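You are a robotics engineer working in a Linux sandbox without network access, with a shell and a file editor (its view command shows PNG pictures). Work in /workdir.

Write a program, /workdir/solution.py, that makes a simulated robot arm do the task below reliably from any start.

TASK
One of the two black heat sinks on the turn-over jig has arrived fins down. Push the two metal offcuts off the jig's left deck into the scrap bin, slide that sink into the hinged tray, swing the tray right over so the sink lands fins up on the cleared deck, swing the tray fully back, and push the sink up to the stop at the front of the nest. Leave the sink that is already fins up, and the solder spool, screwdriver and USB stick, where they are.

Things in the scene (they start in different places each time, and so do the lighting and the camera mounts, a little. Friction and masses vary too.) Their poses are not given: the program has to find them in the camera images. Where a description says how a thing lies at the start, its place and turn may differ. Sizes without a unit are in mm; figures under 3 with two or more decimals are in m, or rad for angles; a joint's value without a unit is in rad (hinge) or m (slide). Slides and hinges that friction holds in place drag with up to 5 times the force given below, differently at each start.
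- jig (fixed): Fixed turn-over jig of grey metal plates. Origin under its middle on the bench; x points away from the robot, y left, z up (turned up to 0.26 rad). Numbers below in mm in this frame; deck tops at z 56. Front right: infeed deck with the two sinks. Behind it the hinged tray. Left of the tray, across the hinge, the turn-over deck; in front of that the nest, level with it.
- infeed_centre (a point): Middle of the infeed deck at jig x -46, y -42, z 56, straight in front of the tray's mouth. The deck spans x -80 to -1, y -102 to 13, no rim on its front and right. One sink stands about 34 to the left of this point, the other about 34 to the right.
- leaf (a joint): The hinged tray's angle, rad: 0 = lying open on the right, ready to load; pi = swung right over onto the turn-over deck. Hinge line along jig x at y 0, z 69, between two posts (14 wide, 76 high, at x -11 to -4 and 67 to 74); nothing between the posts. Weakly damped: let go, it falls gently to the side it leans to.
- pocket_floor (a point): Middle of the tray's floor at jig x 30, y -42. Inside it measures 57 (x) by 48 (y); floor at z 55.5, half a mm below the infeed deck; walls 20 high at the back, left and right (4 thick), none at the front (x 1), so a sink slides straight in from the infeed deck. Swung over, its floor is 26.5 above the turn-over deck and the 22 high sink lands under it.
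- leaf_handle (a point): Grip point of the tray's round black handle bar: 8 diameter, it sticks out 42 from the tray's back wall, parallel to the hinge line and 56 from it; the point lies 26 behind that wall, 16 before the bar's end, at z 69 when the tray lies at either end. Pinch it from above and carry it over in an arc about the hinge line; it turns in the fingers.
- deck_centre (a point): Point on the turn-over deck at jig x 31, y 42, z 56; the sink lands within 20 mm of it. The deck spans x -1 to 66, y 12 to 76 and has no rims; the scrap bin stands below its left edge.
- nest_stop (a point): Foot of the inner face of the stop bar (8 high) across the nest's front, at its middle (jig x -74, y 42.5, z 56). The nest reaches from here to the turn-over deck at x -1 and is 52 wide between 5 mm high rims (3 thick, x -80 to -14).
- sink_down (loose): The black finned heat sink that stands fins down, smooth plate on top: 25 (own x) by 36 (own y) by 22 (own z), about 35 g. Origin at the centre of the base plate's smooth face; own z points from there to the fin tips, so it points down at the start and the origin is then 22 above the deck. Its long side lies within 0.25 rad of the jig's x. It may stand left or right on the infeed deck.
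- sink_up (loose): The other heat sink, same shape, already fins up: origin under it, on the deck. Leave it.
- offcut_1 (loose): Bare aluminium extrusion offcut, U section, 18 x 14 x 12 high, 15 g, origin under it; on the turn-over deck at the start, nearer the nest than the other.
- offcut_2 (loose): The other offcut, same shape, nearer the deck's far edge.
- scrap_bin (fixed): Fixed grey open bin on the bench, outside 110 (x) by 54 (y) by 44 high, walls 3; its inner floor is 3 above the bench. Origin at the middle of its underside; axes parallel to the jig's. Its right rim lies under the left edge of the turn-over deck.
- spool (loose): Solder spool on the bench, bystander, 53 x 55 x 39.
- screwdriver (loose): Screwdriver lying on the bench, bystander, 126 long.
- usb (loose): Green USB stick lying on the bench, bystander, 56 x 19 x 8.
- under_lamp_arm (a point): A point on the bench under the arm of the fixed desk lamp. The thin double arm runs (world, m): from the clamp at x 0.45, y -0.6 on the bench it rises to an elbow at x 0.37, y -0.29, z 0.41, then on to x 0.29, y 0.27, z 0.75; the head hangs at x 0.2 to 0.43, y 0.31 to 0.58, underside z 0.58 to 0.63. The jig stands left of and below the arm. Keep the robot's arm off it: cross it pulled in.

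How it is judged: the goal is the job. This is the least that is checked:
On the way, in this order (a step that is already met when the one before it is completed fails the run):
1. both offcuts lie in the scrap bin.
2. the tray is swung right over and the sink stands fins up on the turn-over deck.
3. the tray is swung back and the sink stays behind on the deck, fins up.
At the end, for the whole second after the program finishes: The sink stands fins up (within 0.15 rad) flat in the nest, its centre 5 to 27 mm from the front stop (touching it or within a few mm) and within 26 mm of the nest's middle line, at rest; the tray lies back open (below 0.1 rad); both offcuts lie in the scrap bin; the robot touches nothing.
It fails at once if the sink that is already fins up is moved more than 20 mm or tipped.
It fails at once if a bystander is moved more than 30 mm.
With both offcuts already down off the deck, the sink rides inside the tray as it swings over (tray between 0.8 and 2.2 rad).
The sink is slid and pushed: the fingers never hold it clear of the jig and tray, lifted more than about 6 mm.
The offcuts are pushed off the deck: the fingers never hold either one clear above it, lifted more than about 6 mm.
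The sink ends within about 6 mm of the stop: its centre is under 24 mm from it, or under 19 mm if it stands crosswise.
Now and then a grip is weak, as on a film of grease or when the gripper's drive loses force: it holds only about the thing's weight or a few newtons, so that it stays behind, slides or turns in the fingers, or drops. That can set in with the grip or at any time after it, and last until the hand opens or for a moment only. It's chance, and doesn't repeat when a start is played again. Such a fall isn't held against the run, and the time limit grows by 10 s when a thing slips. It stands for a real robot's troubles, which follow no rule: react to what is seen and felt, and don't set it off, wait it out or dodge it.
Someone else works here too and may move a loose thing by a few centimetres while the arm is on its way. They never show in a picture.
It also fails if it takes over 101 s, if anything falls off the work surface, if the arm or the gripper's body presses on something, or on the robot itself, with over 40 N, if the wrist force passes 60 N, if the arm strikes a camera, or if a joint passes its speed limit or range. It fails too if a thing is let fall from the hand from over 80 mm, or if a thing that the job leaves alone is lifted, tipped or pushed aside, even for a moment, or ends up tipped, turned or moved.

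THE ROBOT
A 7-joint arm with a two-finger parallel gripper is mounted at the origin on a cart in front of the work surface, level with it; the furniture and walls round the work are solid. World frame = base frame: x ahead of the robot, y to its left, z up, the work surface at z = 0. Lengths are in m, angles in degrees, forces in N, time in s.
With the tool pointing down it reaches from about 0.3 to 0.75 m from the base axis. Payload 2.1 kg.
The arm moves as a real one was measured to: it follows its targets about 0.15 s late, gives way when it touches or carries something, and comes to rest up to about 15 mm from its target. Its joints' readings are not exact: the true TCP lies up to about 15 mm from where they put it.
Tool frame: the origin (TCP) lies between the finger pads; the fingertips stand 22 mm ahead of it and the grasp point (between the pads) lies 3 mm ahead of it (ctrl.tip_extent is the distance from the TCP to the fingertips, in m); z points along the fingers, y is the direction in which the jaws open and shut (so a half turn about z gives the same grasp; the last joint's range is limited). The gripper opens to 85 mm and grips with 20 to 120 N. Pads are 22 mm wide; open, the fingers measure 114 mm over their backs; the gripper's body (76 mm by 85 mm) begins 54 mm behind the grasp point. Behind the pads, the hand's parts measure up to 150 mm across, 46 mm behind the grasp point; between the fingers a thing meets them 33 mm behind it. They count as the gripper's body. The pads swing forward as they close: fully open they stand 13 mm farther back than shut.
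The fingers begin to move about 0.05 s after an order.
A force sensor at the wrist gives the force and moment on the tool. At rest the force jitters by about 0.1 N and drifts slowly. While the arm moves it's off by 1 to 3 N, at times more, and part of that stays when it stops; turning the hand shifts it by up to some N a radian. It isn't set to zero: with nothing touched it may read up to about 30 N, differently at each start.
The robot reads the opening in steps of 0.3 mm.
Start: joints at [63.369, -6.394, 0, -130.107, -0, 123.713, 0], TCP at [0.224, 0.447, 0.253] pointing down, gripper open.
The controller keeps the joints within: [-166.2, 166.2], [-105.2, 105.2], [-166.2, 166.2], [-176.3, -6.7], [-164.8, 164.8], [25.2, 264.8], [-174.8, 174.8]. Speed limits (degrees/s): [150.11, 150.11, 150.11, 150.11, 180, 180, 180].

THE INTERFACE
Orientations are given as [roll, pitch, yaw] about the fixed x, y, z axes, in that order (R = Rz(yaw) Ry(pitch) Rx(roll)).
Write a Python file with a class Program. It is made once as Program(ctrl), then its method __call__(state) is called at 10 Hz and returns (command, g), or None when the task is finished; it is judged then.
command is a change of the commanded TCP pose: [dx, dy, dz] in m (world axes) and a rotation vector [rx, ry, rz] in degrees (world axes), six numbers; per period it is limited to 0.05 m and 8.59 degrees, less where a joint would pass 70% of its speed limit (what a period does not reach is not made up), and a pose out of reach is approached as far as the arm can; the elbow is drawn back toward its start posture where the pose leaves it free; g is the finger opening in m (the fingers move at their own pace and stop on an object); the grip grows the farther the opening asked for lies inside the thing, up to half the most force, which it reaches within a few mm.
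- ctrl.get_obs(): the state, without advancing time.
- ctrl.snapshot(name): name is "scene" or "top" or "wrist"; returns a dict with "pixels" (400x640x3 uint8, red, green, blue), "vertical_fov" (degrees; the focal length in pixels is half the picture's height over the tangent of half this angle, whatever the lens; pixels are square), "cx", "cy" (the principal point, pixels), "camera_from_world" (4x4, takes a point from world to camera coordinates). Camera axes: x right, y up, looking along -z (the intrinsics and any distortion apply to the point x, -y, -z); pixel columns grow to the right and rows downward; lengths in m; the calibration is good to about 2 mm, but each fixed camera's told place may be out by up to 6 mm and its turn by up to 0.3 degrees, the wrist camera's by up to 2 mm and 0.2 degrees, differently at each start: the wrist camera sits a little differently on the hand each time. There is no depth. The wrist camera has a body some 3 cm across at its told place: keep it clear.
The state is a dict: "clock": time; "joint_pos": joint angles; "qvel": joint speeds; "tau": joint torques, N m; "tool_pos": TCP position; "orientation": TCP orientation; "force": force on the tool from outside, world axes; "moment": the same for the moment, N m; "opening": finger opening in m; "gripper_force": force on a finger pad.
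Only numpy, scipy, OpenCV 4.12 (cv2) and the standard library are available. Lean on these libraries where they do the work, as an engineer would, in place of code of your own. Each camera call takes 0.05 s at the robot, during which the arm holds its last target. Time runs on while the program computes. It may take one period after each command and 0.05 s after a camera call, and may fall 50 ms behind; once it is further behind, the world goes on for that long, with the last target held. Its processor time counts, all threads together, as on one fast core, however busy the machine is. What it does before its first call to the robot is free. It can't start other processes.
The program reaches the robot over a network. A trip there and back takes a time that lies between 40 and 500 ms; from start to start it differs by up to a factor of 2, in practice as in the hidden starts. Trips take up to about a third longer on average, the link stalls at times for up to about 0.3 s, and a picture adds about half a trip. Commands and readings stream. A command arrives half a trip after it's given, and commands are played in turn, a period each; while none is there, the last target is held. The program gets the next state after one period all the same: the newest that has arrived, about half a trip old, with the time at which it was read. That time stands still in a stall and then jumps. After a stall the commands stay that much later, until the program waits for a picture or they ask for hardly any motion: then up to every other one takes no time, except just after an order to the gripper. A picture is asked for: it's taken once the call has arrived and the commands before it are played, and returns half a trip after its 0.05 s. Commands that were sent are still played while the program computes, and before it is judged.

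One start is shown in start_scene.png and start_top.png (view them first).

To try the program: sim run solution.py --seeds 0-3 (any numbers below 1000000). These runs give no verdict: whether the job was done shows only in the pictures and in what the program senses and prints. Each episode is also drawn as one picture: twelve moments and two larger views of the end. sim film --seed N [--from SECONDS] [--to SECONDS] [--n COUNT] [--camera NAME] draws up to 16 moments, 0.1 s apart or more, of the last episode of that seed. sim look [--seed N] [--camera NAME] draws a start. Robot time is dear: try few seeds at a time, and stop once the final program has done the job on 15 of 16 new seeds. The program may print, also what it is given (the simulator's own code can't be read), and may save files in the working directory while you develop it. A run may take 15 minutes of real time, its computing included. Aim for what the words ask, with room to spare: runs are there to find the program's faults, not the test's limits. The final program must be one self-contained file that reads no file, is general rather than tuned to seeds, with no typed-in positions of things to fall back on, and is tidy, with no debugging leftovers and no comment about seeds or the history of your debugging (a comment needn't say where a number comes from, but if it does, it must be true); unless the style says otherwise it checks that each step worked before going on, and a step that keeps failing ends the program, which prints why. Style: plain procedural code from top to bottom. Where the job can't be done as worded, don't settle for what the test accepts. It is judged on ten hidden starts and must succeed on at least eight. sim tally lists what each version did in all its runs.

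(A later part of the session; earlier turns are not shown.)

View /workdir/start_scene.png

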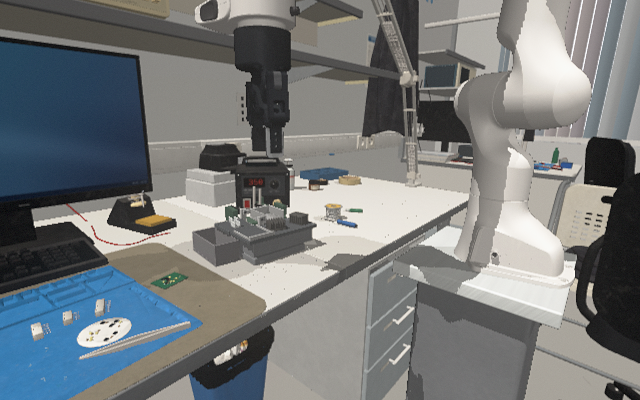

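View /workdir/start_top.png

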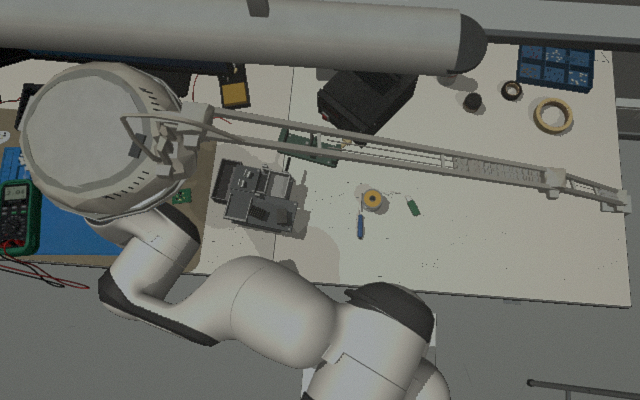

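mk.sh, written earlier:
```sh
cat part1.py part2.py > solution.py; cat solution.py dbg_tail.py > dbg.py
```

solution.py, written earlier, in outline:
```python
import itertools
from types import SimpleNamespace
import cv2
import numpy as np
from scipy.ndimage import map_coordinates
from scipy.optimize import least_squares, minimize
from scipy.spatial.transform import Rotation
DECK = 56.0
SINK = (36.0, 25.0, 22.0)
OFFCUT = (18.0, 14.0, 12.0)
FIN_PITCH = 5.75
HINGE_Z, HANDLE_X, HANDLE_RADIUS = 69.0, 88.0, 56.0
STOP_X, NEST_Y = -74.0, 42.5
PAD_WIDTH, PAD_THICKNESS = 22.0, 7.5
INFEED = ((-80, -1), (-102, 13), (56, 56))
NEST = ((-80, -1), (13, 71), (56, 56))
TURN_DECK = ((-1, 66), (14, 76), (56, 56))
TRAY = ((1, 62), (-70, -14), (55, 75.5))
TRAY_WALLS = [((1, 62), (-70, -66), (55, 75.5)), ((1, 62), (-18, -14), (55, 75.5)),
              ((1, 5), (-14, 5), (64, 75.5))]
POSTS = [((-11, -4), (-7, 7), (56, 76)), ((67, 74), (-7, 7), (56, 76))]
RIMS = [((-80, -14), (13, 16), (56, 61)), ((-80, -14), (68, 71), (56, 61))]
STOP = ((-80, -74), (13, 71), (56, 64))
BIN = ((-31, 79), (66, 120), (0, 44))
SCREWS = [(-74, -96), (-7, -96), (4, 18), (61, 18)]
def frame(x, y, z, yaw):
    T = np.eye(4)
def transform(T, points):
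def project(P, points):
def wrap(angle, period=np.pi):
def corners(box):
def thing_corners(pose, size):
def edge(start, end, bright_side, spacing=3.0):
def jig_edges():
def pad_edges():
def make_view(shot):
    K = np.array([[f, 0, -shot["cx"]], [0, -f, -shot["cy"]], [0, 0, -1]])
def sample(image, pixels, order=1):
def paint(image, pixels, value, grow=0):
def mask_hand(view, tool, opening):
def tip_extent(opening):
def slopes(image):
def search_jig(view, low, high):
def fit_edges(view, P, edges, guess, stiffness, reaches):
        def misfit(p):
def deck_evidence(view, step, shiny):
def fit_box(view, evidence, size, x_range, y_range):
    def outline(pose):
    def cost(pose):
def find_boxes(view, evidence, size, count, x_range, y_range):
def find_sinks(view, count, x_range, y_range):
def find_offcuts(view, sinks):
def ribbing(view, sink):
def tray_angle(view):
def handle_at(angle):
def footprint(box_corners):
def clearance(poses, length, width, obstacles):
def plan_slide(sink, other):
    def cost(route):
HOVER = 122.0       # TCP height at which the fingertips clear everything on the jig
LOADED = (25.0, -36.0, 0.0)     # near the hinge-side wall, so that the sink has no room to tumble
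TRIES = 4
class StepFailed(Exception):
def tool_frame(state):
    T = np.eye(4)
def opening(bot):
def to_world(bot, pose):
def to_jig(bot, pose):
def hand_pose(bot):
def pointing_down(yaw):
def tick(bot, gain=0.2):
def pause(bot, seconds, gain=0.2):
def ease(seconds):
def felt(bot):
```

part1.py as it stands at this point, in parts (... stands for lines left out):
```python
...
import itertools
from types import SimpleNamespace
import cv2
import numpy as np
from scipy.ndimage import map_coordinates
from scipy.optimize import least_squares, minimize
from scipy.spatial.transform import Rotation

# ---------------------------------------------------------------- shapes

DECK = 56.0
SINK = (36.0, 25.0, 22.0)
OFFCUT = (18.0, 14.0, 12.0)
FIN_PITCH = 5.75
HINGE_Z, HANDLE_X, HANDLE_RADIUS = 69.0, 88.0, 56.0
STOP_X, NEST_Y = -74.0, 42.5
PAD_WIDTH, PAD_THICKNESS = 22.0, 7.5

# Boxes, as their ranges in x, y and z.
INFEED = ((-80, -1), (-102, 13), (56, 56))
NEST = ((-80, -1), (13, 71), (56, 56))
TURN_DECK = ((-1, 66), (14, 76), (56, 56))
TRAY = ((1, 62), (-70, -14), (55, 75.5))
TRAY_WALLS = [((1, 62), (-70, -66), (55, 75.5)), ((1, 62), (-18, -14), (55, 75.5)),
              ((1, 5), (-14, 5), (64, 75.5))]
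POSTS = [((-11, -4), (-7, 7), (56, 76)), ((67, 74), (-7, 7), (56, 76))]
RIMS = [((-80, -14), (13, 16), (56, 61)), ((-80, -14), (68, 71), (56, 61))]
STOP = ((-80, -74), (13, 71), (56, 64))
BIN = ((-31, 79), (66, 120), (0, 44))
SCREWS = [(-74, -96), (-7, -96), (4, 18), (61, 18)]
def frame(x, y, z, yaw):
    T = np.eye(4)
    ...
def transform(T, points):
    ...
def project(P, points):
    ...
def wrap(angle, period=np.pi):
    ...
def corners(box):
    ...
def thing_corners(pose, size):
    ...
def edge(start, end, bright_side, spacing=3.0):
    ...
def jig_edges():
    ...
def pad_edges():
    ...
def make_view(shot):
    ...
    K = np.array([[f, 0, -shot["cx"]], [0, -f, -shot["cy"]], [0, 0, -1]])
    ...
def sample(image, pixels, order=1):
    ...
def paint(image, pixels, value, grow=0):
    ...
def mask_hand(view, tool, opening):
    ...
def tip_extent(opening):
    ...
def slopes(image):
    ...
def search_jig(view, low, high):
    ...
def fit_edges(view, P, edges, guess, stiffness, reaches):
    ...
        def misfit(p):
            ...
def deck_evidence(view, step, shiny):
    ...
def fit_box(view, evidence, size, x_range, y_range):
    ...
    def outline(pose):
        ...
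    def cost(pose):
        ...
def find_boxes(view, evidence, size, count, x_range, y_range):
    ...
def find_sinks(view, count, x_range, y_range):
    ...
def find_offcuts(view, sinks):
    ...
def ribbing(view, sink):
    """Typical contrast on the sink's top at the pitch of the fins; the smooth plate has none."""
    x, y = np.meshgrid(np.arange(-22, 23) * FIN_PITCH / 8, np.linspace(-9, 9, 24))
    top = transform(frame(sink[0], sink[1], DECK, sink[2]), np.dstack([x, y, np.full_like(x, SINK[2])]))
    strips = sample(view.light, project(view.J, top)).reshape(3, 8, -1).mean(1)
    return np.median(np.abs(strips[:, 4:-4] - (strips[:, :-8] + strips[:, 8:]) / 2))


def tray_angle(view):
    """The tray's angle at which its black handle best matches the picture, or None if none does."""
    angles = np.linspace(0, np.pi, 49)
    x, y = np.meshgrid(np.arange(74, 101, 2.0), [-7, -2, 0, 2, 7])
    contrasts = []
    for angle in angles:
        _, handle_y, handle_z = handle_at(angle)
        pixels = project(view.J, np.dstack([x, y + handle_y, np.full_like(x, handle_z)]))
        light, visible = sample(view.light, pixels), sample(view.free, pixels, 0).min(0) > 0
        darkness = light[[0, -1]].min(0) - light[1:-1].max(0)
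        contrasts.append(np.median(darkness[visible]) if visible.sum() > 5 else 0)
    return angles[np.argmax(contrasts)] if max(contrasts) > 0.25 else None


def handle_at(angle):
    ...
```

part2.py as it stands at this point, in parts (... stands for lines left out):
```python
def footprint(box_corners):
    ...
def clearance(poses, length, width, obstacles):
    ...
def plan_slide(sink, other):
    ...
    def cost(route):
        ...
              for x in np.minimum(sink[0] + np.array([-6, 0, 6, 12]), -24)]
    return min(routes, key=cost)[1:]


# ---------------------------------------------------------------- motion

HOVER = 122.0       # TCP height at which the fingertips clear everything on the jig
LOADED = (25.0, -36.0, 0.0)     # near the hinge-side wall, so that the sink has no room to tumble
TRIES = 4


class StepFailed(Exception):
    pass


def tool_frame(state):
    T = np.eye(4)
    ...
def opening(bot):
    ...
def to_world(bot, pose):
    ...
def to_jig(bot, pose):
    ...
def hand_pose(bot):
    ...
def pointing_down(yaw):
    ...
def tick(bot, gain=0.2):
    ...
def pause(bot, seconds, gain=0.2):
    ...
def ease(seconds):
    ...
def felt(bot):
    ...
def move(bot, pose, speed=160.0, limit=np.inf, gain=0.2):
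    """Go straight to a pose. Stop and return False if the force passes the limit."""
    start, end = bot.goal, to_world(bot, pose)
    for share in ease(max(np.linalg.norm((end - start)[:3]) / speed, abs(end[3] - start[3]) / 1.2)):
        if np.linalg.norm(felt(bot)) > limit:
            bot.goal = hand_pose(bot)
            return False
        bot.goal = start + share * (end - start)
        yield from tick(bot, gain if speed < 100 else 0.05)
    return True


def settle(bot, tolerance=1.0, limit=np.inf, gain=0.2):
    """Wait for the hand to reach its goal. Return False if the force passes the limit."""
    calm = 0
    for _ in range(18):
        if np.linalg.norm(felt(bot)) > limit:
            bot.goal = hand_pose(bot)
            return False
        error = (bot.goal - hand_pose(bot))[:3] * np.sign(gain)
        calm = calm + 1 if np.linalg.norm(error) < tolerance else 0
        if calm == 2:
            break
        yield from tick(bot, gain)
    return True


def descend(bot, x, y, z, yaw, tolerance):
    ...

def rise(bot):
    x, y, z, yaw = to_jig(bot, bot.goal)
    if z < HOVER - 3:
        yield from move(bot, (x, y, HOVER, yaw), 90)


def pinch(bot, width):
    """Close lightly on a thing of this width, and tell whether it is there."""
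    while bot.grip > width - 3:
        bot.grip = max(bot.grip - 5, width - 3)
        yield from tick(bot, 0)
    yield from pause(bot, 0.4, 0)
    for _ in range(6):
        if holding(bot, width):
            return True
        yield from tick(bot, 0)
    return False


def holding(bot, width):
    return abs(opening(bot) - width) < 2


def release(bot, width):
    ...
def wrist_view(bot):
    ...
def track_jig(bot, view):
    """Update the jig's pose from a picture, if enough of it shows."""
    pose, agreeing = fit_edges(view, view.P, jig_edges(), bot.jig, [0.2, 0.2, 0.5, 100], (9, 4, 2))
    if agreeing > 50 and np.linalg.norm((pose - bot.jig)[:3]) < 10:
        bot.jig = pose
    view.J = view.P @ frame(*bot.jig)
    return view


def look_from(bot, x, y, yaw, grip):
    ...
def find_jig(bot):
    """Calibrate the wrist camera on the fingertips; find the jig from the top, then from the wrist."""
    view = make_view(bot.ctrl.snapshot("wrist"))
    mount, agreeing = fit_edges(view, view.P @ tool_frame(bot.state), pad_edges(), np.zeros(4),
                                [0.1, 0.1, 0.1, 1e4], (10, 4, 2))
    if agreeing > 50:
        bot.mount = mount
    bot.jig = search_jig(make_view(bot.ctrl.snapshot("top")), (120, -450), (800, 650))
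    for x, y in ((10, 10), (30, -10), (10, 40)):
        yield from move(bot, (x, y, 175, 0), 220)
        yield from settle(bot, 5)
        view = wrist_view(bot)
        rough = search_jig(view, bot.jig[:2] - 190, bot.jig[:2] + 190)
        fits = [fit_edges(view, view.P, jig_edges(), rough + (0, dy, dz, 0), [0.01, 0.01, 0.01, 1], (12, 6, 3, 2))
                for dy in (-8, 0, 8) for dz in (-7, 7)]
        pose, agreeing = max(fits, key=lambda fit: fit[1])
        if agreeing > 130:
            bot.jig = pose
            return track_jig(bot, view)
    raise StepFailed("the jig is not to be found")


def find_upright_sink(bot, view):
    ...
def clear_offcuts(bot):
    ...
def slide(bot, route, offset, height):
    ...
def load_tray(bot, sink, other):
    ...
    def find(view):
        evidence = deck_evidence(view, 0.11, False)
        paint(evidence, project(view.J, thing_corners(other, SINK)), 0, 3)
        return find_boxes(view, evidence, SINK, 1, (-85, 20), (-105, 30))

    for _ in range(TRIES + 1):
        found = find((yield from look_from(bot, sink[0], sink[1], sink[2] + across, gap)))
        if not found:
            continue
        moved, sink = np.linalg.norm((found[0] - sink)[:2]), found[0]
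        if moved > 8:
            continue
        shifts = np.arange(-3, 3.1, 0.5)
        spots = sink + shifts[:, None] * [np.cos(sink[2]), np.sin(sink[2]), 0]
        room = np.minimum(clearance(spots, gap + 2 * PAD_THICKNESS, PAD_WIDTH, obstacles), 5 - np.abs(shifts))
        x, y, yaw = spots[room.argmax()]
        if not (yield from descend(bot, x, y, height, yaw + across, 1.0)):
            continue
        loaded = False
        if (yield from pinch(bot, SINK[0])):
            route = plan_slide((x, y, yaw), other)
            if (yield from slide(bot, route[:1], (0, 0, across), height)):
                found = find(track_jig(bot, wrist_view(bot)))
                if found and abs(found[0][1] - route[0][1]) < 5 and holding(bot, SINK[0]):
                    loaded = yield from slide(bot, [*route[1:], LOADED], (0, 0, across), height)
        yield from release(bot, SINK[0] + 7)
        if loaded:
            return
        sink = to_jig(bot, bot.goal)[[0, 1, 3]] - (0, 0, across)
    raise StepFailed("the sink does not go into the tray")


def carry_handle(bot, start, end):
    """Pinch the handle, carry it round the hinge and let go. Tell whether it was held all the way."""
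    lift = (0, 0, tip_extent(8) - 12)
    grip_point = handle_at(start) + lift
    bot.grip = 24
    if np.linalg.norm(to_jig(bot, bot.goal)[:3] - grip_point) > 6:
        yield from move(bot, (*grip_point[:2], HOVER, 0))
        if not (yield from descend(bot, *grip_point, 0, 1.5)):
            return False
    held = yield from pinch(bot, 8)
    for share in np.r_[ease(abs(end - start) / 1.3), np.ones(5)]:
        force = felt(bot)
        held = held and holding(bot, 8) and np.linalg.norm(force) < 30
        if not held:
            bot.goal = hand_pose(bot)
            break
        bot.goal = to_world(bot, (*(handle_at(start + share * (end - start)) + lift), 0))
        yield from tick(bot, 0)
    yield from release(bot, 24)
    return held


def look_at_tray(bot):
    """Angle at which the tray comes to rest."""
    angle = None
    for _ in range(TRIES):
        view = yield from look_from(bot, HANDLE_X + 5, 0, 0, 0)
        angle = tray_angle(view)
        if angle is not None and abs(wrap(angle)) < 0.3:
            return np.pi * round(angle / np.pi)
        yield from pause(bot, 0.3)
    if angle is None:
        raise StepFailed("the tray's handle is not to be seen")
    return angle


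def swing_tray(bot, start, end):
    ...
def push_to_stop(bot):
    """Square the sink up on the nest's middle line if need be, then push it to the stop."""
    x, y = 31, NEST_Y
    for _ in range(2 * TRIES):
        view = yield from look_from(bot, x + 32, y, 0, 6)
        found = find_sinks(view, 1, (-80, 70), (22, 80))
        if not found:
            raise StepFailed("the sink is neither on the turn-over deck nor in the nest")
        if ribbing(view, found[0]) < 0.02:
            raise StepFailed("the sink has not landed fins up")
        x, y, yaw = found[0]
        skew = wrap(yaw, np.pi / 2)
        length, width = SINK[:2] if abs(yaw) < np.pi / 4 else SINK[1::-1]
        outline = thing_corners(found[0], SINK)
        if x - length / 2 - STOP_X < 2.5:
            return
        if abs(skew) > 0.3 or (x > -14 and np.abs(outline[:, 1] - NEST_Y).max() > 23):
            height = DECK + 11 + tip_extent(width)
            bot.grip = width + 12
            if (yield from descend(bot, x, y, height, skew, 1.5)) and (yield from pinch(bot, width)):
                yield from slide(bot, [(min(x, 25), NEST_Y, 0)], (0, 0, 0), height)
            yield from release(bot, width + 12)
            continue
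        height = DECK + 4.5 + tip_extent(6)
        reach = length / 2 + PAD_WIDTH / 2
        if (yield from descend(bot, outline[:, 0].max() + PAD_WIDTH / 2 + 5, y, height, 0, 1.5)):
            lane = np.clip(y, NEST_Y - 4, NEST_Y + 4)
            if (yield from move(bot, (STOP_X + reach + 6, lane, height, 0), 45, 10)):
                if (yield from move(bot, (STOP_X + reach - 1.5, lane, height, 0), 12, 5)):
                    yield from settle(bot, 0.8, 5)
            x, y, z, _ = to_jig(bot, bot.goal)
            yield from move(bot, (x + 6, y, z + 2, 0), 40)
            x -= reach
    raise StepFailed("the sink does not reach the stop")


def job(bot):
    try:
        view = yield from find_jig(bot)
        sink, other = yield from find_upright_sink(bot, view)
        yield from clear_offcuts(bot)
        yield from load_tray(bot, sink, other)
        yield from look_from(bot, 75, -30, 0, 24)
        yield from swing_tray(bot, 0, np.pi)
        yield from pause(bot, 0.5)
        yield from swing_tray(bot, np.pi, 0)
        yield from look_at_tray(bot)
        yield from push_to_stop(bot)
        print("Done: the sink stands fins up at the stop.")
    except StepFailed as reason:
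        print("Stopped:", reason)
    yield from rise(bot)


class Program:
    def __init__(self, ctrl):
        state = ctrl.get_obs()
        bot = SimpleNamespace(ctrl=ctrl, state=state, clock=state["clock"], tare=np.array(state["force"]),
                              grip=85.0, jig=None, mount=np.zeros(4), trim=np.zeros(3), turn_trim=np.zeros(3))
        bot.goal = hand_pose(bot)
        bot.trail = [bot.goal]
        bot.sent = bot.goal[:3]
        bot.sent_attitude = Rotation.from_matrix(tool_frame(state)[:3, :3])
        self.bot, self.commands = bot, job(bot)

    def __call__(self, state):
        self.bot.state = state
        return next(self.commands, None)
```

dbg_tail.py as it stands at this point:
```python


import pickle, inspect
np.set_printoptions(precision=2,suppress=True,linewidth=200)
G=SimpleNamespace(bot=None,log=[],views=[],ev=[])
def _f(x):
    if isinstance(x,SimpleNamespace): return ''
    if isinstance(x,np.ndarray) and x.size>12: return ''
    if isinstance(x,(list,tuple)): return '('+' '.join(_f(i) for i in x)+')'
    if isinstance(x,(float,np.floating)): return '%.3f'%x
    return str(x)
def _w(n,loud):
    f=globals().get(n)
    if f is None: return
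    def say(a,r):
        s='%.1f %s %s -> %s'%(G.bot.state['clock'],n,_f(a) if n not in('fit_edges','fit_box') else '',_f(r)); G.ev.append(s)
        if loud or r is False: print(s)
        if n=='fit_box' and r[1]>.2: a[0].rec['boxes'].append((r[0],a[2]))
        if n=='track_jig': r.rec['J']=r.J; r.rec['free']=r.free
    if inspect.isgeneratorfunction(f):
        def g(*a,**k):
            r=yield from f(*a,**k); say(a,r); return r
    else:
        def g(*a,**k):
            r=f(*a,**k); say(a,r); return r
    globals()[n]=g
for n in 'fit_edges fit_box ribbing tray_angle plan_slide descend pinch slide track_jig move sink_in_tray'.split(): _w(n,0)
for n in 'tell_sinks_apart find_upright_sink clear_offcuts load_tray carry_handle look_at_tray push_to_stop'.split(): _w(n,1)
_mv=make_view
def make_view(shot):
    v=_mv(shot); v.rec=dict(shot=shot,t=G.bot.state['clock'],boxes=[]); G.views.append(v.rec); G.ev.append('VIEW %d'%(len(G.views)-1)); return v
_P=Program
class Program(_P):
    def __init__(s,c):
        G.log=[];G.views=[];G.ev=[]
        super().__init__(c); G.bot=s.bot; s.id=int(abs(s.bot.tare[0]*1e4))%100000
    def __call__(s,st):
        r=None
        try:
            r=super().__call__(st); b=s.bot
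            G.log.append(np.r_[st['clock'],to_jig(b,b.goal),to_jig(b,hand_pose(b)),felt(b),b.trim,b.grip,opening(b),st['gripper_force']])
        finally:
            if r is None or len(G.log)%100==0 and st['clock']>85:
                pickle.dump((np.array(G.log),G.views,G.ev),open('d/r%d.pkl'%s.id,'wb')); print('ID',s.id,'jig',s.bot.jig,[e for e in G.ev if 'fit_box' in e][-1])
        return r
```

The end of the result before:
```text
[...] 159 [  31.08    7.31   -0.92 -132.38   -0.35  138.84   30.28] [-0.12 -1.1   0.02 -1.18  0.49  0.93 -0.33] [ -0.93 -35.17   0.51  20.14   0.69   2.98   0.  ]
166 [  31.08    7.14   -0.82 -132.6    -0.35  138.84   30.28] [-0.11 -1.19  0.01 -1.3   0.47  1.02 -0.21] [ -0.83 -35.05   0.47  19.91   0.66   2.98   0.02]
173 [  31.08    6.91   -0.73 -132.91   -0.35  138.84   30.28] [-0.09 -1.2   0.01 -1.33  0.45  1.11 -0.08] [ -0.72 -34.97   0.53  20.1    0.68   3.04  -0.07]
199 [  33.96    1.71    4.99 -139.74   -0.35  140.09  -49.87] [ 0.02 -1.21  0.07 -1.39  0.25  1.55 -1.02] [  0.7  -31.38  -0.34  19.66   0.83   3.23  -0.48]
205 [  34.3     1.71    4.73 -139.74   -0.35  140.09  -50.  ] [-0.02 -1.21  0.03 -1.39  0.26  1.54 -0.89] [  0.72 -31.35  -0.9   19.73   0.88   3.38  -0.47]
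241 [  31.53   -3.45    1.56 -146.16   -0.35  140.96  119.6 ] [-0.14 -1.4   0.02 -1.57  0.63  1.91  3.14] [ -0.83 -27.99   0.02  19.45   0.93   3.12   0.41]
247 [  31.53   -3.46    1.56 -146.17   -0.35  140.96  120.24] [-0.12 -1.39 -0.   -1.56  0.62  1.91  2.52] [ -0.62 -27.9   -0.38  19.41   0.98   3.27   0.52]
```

```bash
cd /workdir; cat > idn2.py <<'E'
import pickle,numpy as np
from scipy.spatial.transform import Rotation as Ro
from scipy.optimize import least_squares
np.set_printoptions(precision=3,suppress=True,linewidth=220)
DH=[(0,.333,0),(0,0,-1),(0,.316,1),(.0825,0,1),(-.0825,.384,-1),(0,0,1),(.088,0,1)]
def fk(q):
    T=np.eye(4);A=[];O=[]
    for (a,d,sa),t in zip(DH,q):
        ca=1-abs(sa);c,s=np.cos(t),np.sin(t)
        T=T@np.array([[c,-s,0,a],[s*ca,c*ca,-sa,-sa*d],[s*sa,c*sa,ca,ca*d],[0,0,0,1]]);A.append(T[:3,2]);O.append(T[:3,3])
    A=np.array(A);O=np.array(O)
    J=lambda L:np.r_[np.cross(A,T[:3,3]+L*T[:3,2]-O).T,A.T]
    return T[:3,3]+.2584*T[:3,2],T[:3,:3],J(.2584),J(.107)
Q0=np.radians([63.369,-6.394,0,-130.107,0,123.713,0])
KQ=np.diag([40,30,50,25,35,25,10.]);DQ=np.diag([4,6,5,5,3,2,1.])
def ik(q,p,R,ns):
    for k in range(2):
        pp,RR,J,_=fk(q);Ji=np.linalg.pinv(J)
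        q=q+Ji@np.r_[p-pp,Ro.from_matrix(R@RR.T).as_rotvec()]+(k==0)*ns*(np.eye(7)-Ji@J)@(Q0-q)
    return q
def plant(q,v,qd,x,Jf=None):
    if Jf is None: Jf=fk(q)[3]
    K=Jf.T@np.diag([x[7]*400]*3+[15]*3)@Jf+KQ;D=x[8]*(Jf.T@np.diag([37]*3+[2]*3)@Jf+DQ)+.025*K
    out=[]
    for _ in range(2):
        t=K@(qd-q)+Jf[2]*x[9]
        for it in range(12):
            for j in range(7):
                r=t[j]-D[j]@v+D[j,j]*v[j];v[j]=(r-max(-x[j],min(x[j],r)))/D[j,j]
        q=q+.05*v;out.append(q)
    return out
if __name__=='__main__':
  log,pics=pickle.load(open('d/probe_330528.pkl','rb'));log=log[:206]
  Q=np.radians([l[0]['joint_pos'] for l in log]);P=np.array([l[0]['tool_pos'] for l in log])
  p0,R0,_,_=fk(Q0);p1,R1,_,_=fk(Q[0])
  for nominal in (0,1):
    qd=Q0 if nominal else Q[0];QD=[]
    for st,pc,qc in log:
        qd=ik(qd,pc+nominal*(p0-p1),Ro.from_quat(qc).as_matrix()@(R1.T@R0 if nominal else np.eye(3)),.05);QD.append(qd)
    JF=[fk(q)[3] for q in QD];JT=np.array([fk(q)[2] for q in Q])
    w=1/(1+np.linalg.norm(np.gradient(P,axis=0),axis=1)*1e3+np.abs(np.gradient(Q[:,6]))*100)
    def res(x):
        q=Q[0];v=np.zeros(7);S=[q]
        for qd,Jf in zip(QD,JF): S+=plant(S[-1],v,qd,x,Jf)
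        S=np.array(S);t=np.arange(len(Q))*2-x[10]*20
        S=np.array([np.interp(t,np.arange(len(S)),s) for s in S.T]).T
        return (np.einsum('nij,nj->ni',JT,S-Q)*[1e3,1e3,1e3,150,150,150]*w[:,None]).ravel()
    r=least_squares(res,[.9,1,.7,1.3,.5,.5,.48,1,1,-1,.12],diff_step=1e-2,max_nfev=20,loss='soft_l1')
    print(nominal,r.x,r.fun.reshape(-1,6).std(0),np.degrees(QD[111]))
E
time python3 idn2.py
```

```text
0 [0.847 0.961 0.183 1.222 0.159 0.355 0.346 2.051 0.141 0.391 0.549] [0.787 0.667 0.654 0.375 0.692 0.832] [  47.765    6.488  -18.667 -133.623    3.207  139.729   26.761]
1 [ 1.251  0.903  0.247  2.298  0.335  0.292  0.296  2.844  1.155 -2.336  0.323] [0.991 0.796 0.549 0.382 0.575 0.72 ] [  47.784    6.121  -18.647 -133.744    2.833  139.73    27.081]

real	0m16.474s
user	0m21.147s
sys	0m0.040s
```

```bash
cd /workdir; python3 - <<'E'
s=open('idn2.py').read()
s=s.replace("@(Q0-q)","@((Q0-q)*[0,0,1,0,0,0,0])").replace(",.05);QD",",.07);QD")
s=s.replace("log=log[:206]","log=log[:206];L=[log[0]]\n  for i in range(1,205):\n    if log[i+1][0]['clock']-log[i][0]['clock']>.3 and np.allclose(log[i-1][1],log[i-5][1]): L+=[(log[i][0],)+log[i-1][1:]]*3\n    L.append(log[i])\n  log=L")
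s=s.replace("1,1,-1,.12]","1,1,-1,.25]")
open('idn2.py','w').write(s)
E
python3 idn2.py
```

```text
0 [ 1.822  1.344  0.801  1.322  0.607  0.436  0.423  2.776  1.065 -2.058  0.319] [0.52  0.442 0.3   0.247 0.312 0.187] [  31.537    6.307   -2.26  -133.422    0.384  139.723   28.998]
1 [ 1.675  1.475  0.77   1.611  0.495  0.374  0.408  3.072  0.89  -5.355  0.353] [0.718 0.508 0.295 0.252 0.417 0.179] [  31.589    5.961   -2.269 -133.539    0.174  139.714   29.201]
```

```bash
cd /workdir; python3 - <<'E'
s=open('idn2.py').read()
s=s.replace("if Jf is None: Jf=fk(q)[3]","if Jf is None: Jf=fk(q)[2:]\n    Jf=Jf[0]*x[11]+Jf[1]*(1-x[11])").replace("[15]*3)@Jf+KQ","[15*x[12]]*3)@Jf+KQ*x[13]").replace("JF=[fk(q)[3]","JF=[fk(q)[2:]")
s=s.replace("1,1,-1,.25]","1.5,1,-1,.3,.5,1,1]").replace("max_nfev=20","max_nfev=30")
open('idn2.py','w').write(s)
E
python3 idn2.py
```

```text
0 [ 1.428  1.248  0.822  1.103  0.883  0.68   0.571  2.405  1.188 -2.126  0.325  0.457  1.375  1.243] [0.571 0.301 0.316 0.245 0.301 0.204] [  31.537    6.307   -2.26  -133.422    0.384  139.723   28.998]
1 [ 0.78   0.93   0.546  0.598  0.461  0.485  0.399  1.903  0.824 -3.734  0.348  0.457  1.48   0.611] [0.614 0.335 0.355 0.271 0.312 0.336] [  31.589    5.961   -2.269 -133.539    0.174  139.714   29.201]
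```

```bash
cd /workdir; cat > zoom.py <<'E'
import sys,pickle
from solution import *
log,V,ev=pickle.load(open('d/r%s.pkl'%sys.argv[1],'rb'))
o=[]
for i in map(int,sys.argv[2:]):
    r=V[i];v=make_view(r['shot']);v.J=r['J'];v.free=r['free']
    E=deck_evidence(v,.11,False)
    c=project(v.J,[*r['boxes'][0][0][:2],67]).astype(int) if r['boxes'] else (320,200)
    u0=np.clip(c[0]-100,0,440);v0=np.clip(c[1]-80,0,240);row=[]
    for I in [(255*(r['shot']['pixels'][...,::-1]/255)**.6).astype('u1'),cv2.cvtColor(np.clip(128+600*v.hue,0,255).astype('u1'),8),cv2.cvtColor((E*127+128).astype('u1'),8)]:
        I=cv2.resize(I[v0:v0+160,u0:u0+200],None,fx=3,fy=3)
        f=lambda p:np.round((project(v.J,p)-(u0,v0))*3+1).astype('i4')
        for u in f(jig_edges()[:,:3]): cv2.circle(I,tuple(u),1,(0,0,255),-1)
        for s,z in r['boxes']: cv2.polylines(I,[cv2.convexHull(f(thing_corners(s,z)))],True,(0,255,0))
        row.append(I)
    o.append(np.hstack(row))
cv2.imwrite('d/a.png',np.vstack(o))
E
python3 zoom.py 25691 6 7 8
```

View /workdir/d/a.png

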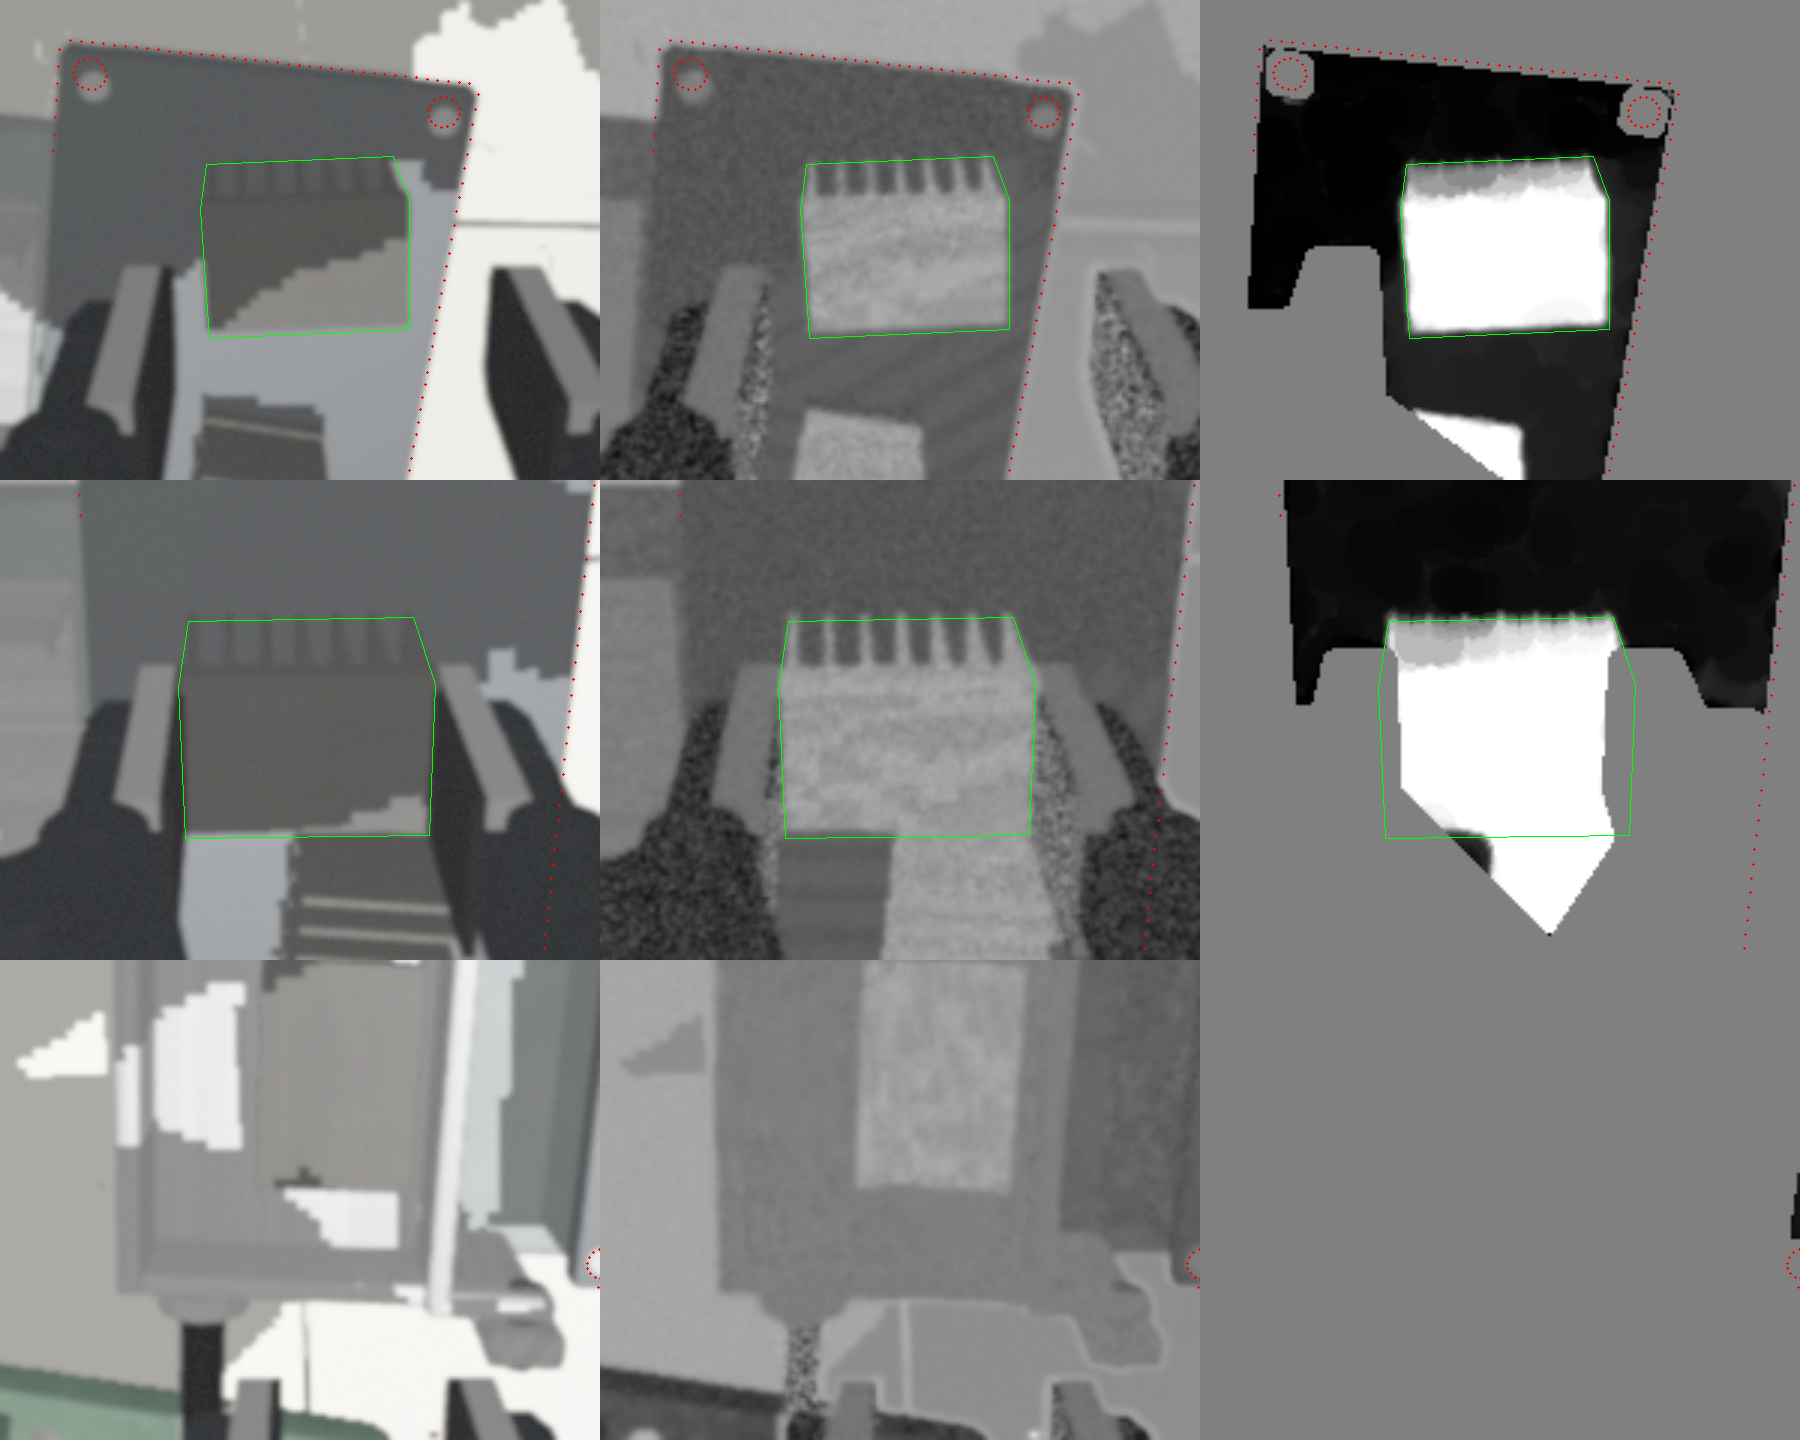

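```bash
cd /workdir; cat > ed.py <<'E'
import re
def sub(f,a,b):
    s=open(f).read(); assert a in s,(f,a); open(f,'w').write(s.replace(a,b))
def fn(f,name,new):
    s=open(f).read(); m=re.search(r'^(def|class) %s\b.*?(?=\n\n\n|\Z)'%name,s,re.S|re.M); assert m,name
    open(f,'w').write(s[:m.start()]+new.strip('\n')+(s[m.end():] or '\n'))
E
python3 - <<'E'
from ed import *
A,B='part1.py','part2.py'
fn(A,'jig_edges','''
def jig_edges(P):
    """Deck outline, rims and screw heads, as the camera with this projection sees them."""
    camera = -np.linalg.solve(P[:, :3], P[:, 3])
    rows = edge((-80, -100, DECK), (-80, 8, DECK), (-1, 0, 0))
    rows += edge((-78, -102, DECK), (-3, -102, DECK), (0, -1, 0), 2)
    rows += edge((-1, -100, DECK), (-1, -80, DECK), (1, 0, 0))
    rows += edge((66, 18, DECK), (66, 56, DECK), (1, 0, 0), 2)
    for row in rows:
        if (camera - row[:3]) @ row[6:] > 0:    # seen from outside, the plate's lower edge is its outline
            row[2] -= PLATE
    for _, (right, left), (_, top) in RIMS:
        rows += edge((-70, right, top), (-17, right, top), (0, 1, 0), 4)
        rows += edge((-70, left, top), (-17, left, top), (0, -1, 0), 4)
    for (x, y), a in itertools.product(SCREWS, np.arange(16) * np.pi / 8):
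        c, s = np.cos(a), np.sin(a)
        rows.append([x + 3 * c, y + 3 * s, DECK + 0.5, -s, c, 0, -c, -s, 0])
    return np.array(rows)
''')
sub(A,"DECK = 56.0","DECK, PLATE = 56.0, 6.0")
sub(B,"jig_edges(), bot.jig, [0.2, 0.2, 0.5, 100], (9, 4, 2))","jig_edges(view.P @ frame(*bot.jig)), bot.jig,\n                               [0.2, 0.2, 0.5, 100], (9, 4, 2))")
sub(B,"        fits = [fit_edges(view, view.P, jig_edges(), rough","        edges = jig_edges(view.P @ frame(*rough))\n        fits = [fit_edges(view, view.P, edges, rough")
sub('show.py',"jig_edges()","jig_edges(v['J'])");sub('zoom.py',"jig_edges()","jig_edges(v.J)")
sub(A,"def tray_angle(view):",'''def sink_in_tray(view):
    """Whether the place for the loaded sink is warmer-coloured than the tray round it."""
    x, y = np.meshgrid(np.arange(4, 58), np.arange(-66, -18))
    hue = sample(view.hue, project(view.J, np.dstack([x, y, np.full(x.shape, DECK + SINK[2])])))
    on_sink = (np.abs(x - LOADED[0]) < SINK[0] / 2) & (np.abs(y - LOADED[1]) < SINK[1] / 2)
    return np.median(hue[on_sink]) - np.median(hue[~on_sink]) > 0.015


def tray_angle(view):''')
sub(B,"LOADED = (25.0, -36.0, 0.0)     # near the hinge-side wall, so that the sink has no room to tumble\n","")
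sub(A,"PAD_WIDTH,","LOADED = (25.0, -36.0, 0.0)     # near the tray's hinge-side wall, where the sink has no room to tumble\nPAD_WIDTH,")
sub(B,"TRIES = 4\n","""TRIES = 4

# The arm: links as modified DH rows (a, d in m, sine of the twist), and a fitted model of its give.
LINKS = [(0, 0.333, 0), (0, 0, -1), (0, 0.316, 1), (0.0825, 0, 1), (-0.0825, 0.384, -1), (0, 0, 1), (0.088, 0, 1)]
TCP_OFFSET, SPRING_OFFSET = 0.2584, 0.177                       # m along the last axis
HAND_STIFFNESS = np.diag([750, 750, 750, 17, 17, 17])           # N/m and N m/rad
JOINT_STIFFNESS = np.diag([40, 30, 50, 25, 35, 25, 10])         # N m/rad
JOINT_FRICTION = np.array([0.9, 0.9, 0.55, 0.78, 0.55, 0.48, 0.4])  # N m
""")
fn(B,'tick','''
def jacobians(joints):
    """Jacobians of the TCP and of the point at which the hand is sprung."""
    T, frames = np.eye(4), []
    for (a, d, twist), angle in zip(LINKS, joints):
        straight = 1 - abs(twist)
        T = T @ [[1, 0, 0, a], [0, straight, -twist, 0], [0, twist, straight, 0], [0, 0, 0, 1]] @ frame(0, 0, d, angle)
        frames.append(T)
    axes, origins = np.array(frames)[:, :3, 2], np.array(frames)[:, :3, 3]
    return [np.c_[np.cross(axes, origins[-1] + offset * axes[-1] - origins), axes].T
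            for offset in (TCP_OFFSET, SPRING_OFFSET)]


def friction_lead(bot, twist):
    """How far the target must lead the hand (m, rad) for the joints to break loose along the twist."""
    joints = np.radians(bot.state["joint_pos"])
    J, sprung = jacobians(joints)
    inverse = np.linalg.pinv(J)
    elbow_drift = -0.07 * joints[2] * (np.eye(7) - inverse @ J)[2]
    bot.drag = np.clip(bot.drag + (inverse @ twist + elbow_drift) / 0.001, -1, 1)
    return J @ np.linalg.solve(sprung.T @ HAND_STIFFNESS @ sprung + JOINT_STIFFNESS, JOINT_FRICTION * bot.drag)


def tick(bot, gain=TRIM_GAIN):
    """Send one period's command. A trim integrates how far the hand is off its recent path."""
    bot.trail = bot.trail[-7:] + [bot.goal]
    if bot.state["clock"] > bot.clock:
        bot.clock = bot.state["clock"]
        errors = np.vstack([np.linspace(a, b, 12) for a, b in zip(bot.trail, bot.trail[1:])]) - hand_pose(bot)
        error = errors[np.linalg.norm(errors[:, :3], axis=1).argmin(), :3]
        error /= 1 + (np.linalg.norm(bot.trail[0] - bot.goal) / 30) ** 4
        if bot.press:
            error[2] = felt(bot)[2] - bot.press
        bot.trim = np.clip(bot.trim + gain * np.clip(error, -3, 3), -15, 15)
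    aim = bot.goal + np.r_[bot.trim, 0]
    change, bot.aim = aim - bot.aim, aim
    lead = friction_lead(bot, np.r_[change[:3] / 1000, 0, 0, change[3]])
    place, attitude = aim[:3] / 1000 + lead[:3], Rotation.from_rotvec(lead[3:]) * pointing_down(aim[3])
    turn = np.clip((attitude * bot.sent_attitude.inv()).as_rotvec(degrees=True), [-2, -2, -8], [2, 2, 8])
    step, bot.sent_place = place - bot.sent_place, place
    bot.sent_attitude = Rotation.from_rotvec(turn, degrees=True) * bot.sent_attitude
    yield np.r_[step, turn], bot.grip / 1000
''')
sub(B,"TRIES = 4\n","TRIES = 4\nTRIM_GAIN = 0.1\n")
fn(B,'pause','''
def pause(bot, seconds):
    for _ in range(round(seconds * 10)):
        yield from tick(bot, 0)
''')
fn(B,'move','''
def move(bot, pose, speed=160.0, limit=np.inf):
    """Go straight to a pose. Stop and return False if the force passes the limit."""
    start, end = bot.goal, to_world(bot, pose)
    for share in ease(max(np.linalg.norm((end - start)[:3]) / speed, abs(end[3] - start[3]) / 1.2)):
        if np.linalg.norm(felt(bot)) > limit:
            bot.goal = hand_pose(bot)
            return False
        bot.goal = start + share * (end - start)
        yield from tick(bot)
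    return True
''')
fn(B,'settle','''
def settle(bot, tolerance, limit=np.inf):
    """Wait for the hand to reach its goal. Return False if the force passes the limit."""
    calm = 0
    for _ in range(16):
        if np.linalg.norm(felt(bot)) > limit:
            bot.goal = hand_pose(bot)
            return False
        error = (bot.goal - hand_pose(bot))[:2 if bot.press else 3]
        calm = calm + 1 if np.linalg.norm(error) < tolerance else 0
        if calm == 2:
            break
        yield from tick(bot)
    return True
''')
fn(B,'rise','''
def rise(bot, height=HOVER):
    x, y, z, yaw = to_jig(bot, bot.goal)
    if z < height - 3:
        yield from move(bot, (x, y, height, yaw), 90)
''')
fn(B,'pinch','''
def pinch(bot, width):
    """Close gently on a thing of this width, and tell whether it is there."""
    while bot.grip > width - 3:
        bot.grip = max(bot.grip - 5, width - 3)
        yield from tick(bot, 0)
    for _ in range(12):
        yield from tick(bot, 0)
        if bot.state["gripper_force"] > 20:
            break
    yield from tick(bot, 0)
    return holding(bot)
''')
fn(B,'holding','''
def holding(bot):
    """Whether something of the expected width keeps the fingers from closing."""
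    return bool(0.5 < opening(bot) - bot.grip < 5)
''')
sub(B,"holding(bot, SINK[0])","holding(bot)");sub(B,"holding(bot, 8)","holding(bot)")
fn(B,'look_from','''
def look_from(bot, x, y, yaw, grip, height=HOVER):
    yield from rise(bot, height)
    bot.grip = grip
    yield from move(bot, (x, y, height, yaw))
    yield from settle(bot, 4)
    return track_jig(bot, wrist_view(bot))
''')
fn(B,'slide','''
def slide(bot, route, hand_yaw, height):
    """Slide the pinched sink through the poses, pressing it lightly on the deck. False if it snags."""
    bot.press, free = 2.5, True
    for x, y, yaw in route:
        free = free and (yield from move(bot, (x, y, height - 2.5, yaw + hand_yaw), 35, 18))
    free = free and (yield from settle(bot, 1.5, 18))
    bot.press = 0
    return free
''')
sub(B,"route[:1], (0, 0, across)","route[:1], across");sub(B,"LOADED], (0, 0, across)","LOADED], across");sub(B,"0)], (0, 0, 0), height","0)], 0, height")
sub(B,"""        if loaded:
            return
        sink = to_jig(bot, bot.goal)[[0, 1, 3]] - (0, 0, across)
""","""        sink = to_jig(bot, bot.goal)[[0, 1, 3]] - (0, 0, across)
        if loaded:
            view = yield from look_from(bot, 50, -30, 0, 24)
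            if sink_in_tray(view) and not find(view):
                return
""")
sub(B,"yaw + across, 1.0)","yaw + across, 1.2)")
sub(B,"""            bot.goal = hand_pose(bot)
            break
""","""            break
""")
sub(B,"HANDLE_X + 5, 0, 0, 0)","HANDLE_X + 5, 0, 0, 0, HINGE_Z + HANDLE_RADIUS + 45)")
sub(B,"        yield from look_from(bot, 75, -30, 0, 24)\n","")
sub(B,"find_upright_sink","tell_sinks_apart")
fn(B,'Program','''
class Program:
    def __init__(self, ctrl):
        state = ctrl.get_obs()
        bot = SimpleNamespace(ctrl=ctrl, state=state, clock=state["clock"], tare=np.array(state["force"]), jig=None,
                              mount=np.zeros(4), grip=85.0, press=0, trim=np.zeros(3), drag=np.zeros(7))
        bot.goal = bot.aim = hand_pose(bot)
        bot.trail = [bot.goal]
        bot.sent_place = np.array(state["tool_pos"])
        bot.sent_attitude = pointing_down(bot.goal[3])
        self.bot, self.commands = bot, job(bot)

    def __call__(self, state):
        self.bot.state = state
        return next(self.commands, None)
''')
sub('dbg_tail.py',"st['gripper_force']])","st['gripper_force'],st['joint_pos'],b.sent_place,b.sent_attitude.as_quat(),st['orientation']])")
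sub('show.py',"r[15:])","r[15:18],np.array([wrap(r[32],180),r[33],np.degrees(r[8]-r[4])]))")
E
sh mk.sh; python3 - <<'E'
import pickle,solution as S
from solution import *
log,V,ev=pickle.load(open('d/r25691.pkl','rb'))
for i in (6,7):
  for S.PLATE in (0,4,5,6,8):
    r=V[i];v=make_view(r['shot']);v.free=r['free'];print(i,S.PLATE,fit_edges(v,r['J'],jig_edges(r['J']),np.zeros(4),[.1,.1,.1,10],(6,3,2)))
E
sim run dbg.py --seeds 0
```

```text
6 0 (array([-0.11209668,  0.10176434, -0.19052922,  0.0011047 ]), 80)
6 4 (array([ 4.40259384e-02,  1.04997130e+00,  1.16083361e-01, -9.55272446e-04]), 86)
6 5 (array([ 4.78744413e-02,  1.34866960e+00,  6.00976750e-02, -1.15245456e-03]), 92)
6 6 (array([-1.81172873e-02,  1.65084992e+00, -8.79570131e-02, -8.10982349e-04]), 96)
6 8 (array([-6.82244805e-01,  2.78888677e+00, -2.10873834e+00,  1.51842952e-03]), 99)
7 0 (array([ 0.1014278 , -0.04659709,  0.08230354, -0.00085762]), 68)
7 4 (array([ 0.13734319,  0.73398209,  0.31160208, -0.00141704]), 73)
7 5 (array([ 0.08526469,  0.98466491,  0.20515409, -0.00112498]), 74)
7 6 (array([ 3.31594904e-02,  1.20176576e+00,  7.61617329e-02, -8.27970336e-04]), 76)
7 8 (array([-6.94805651e-01,  2.06533238e+00, -1.87460785e+00,  7.27029174e-05]), 83)
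seed 0: ran (58.83 s, 0.55 s of it while the program computed)
  peaks (forces smoothed over 0.04 s; joint_speed as a share of its limit): {'wrist_N': 10.9, 'joint_speed': 0.37}
  printed:
    2.8 tell_sinks_apart ( ) -> ([-49.1  -74.1    0.14] [-46.97 -10.31   1.5 ])
    17.1 clear_offcuts () -> None
    32.3 load_tray ( [-49.1  -74.1    0.14] [-46.97 -10.31   1.5 ]) -> None
    40.0 carry_handle ( 0 3.142) -> True
    44.8 carry_handle ( 3.142 0) -> True
    48.3 look_at_tray () -> 0.000
    55.5 move ( (-46.500 38.500 82.380 0) 12 5) -> False
    57.5 push_to_stop () -> None
    Done: the sink stands fins up at the stop.
    ID 25691 jig [426.34 300.85   4.64  -0.06] 57.5 fit_box  -> ([-57.52  33.07   0.02] 0.818)
seed 0 drawn, picture: /workdir/pics/film_6_0.png
1 run
```

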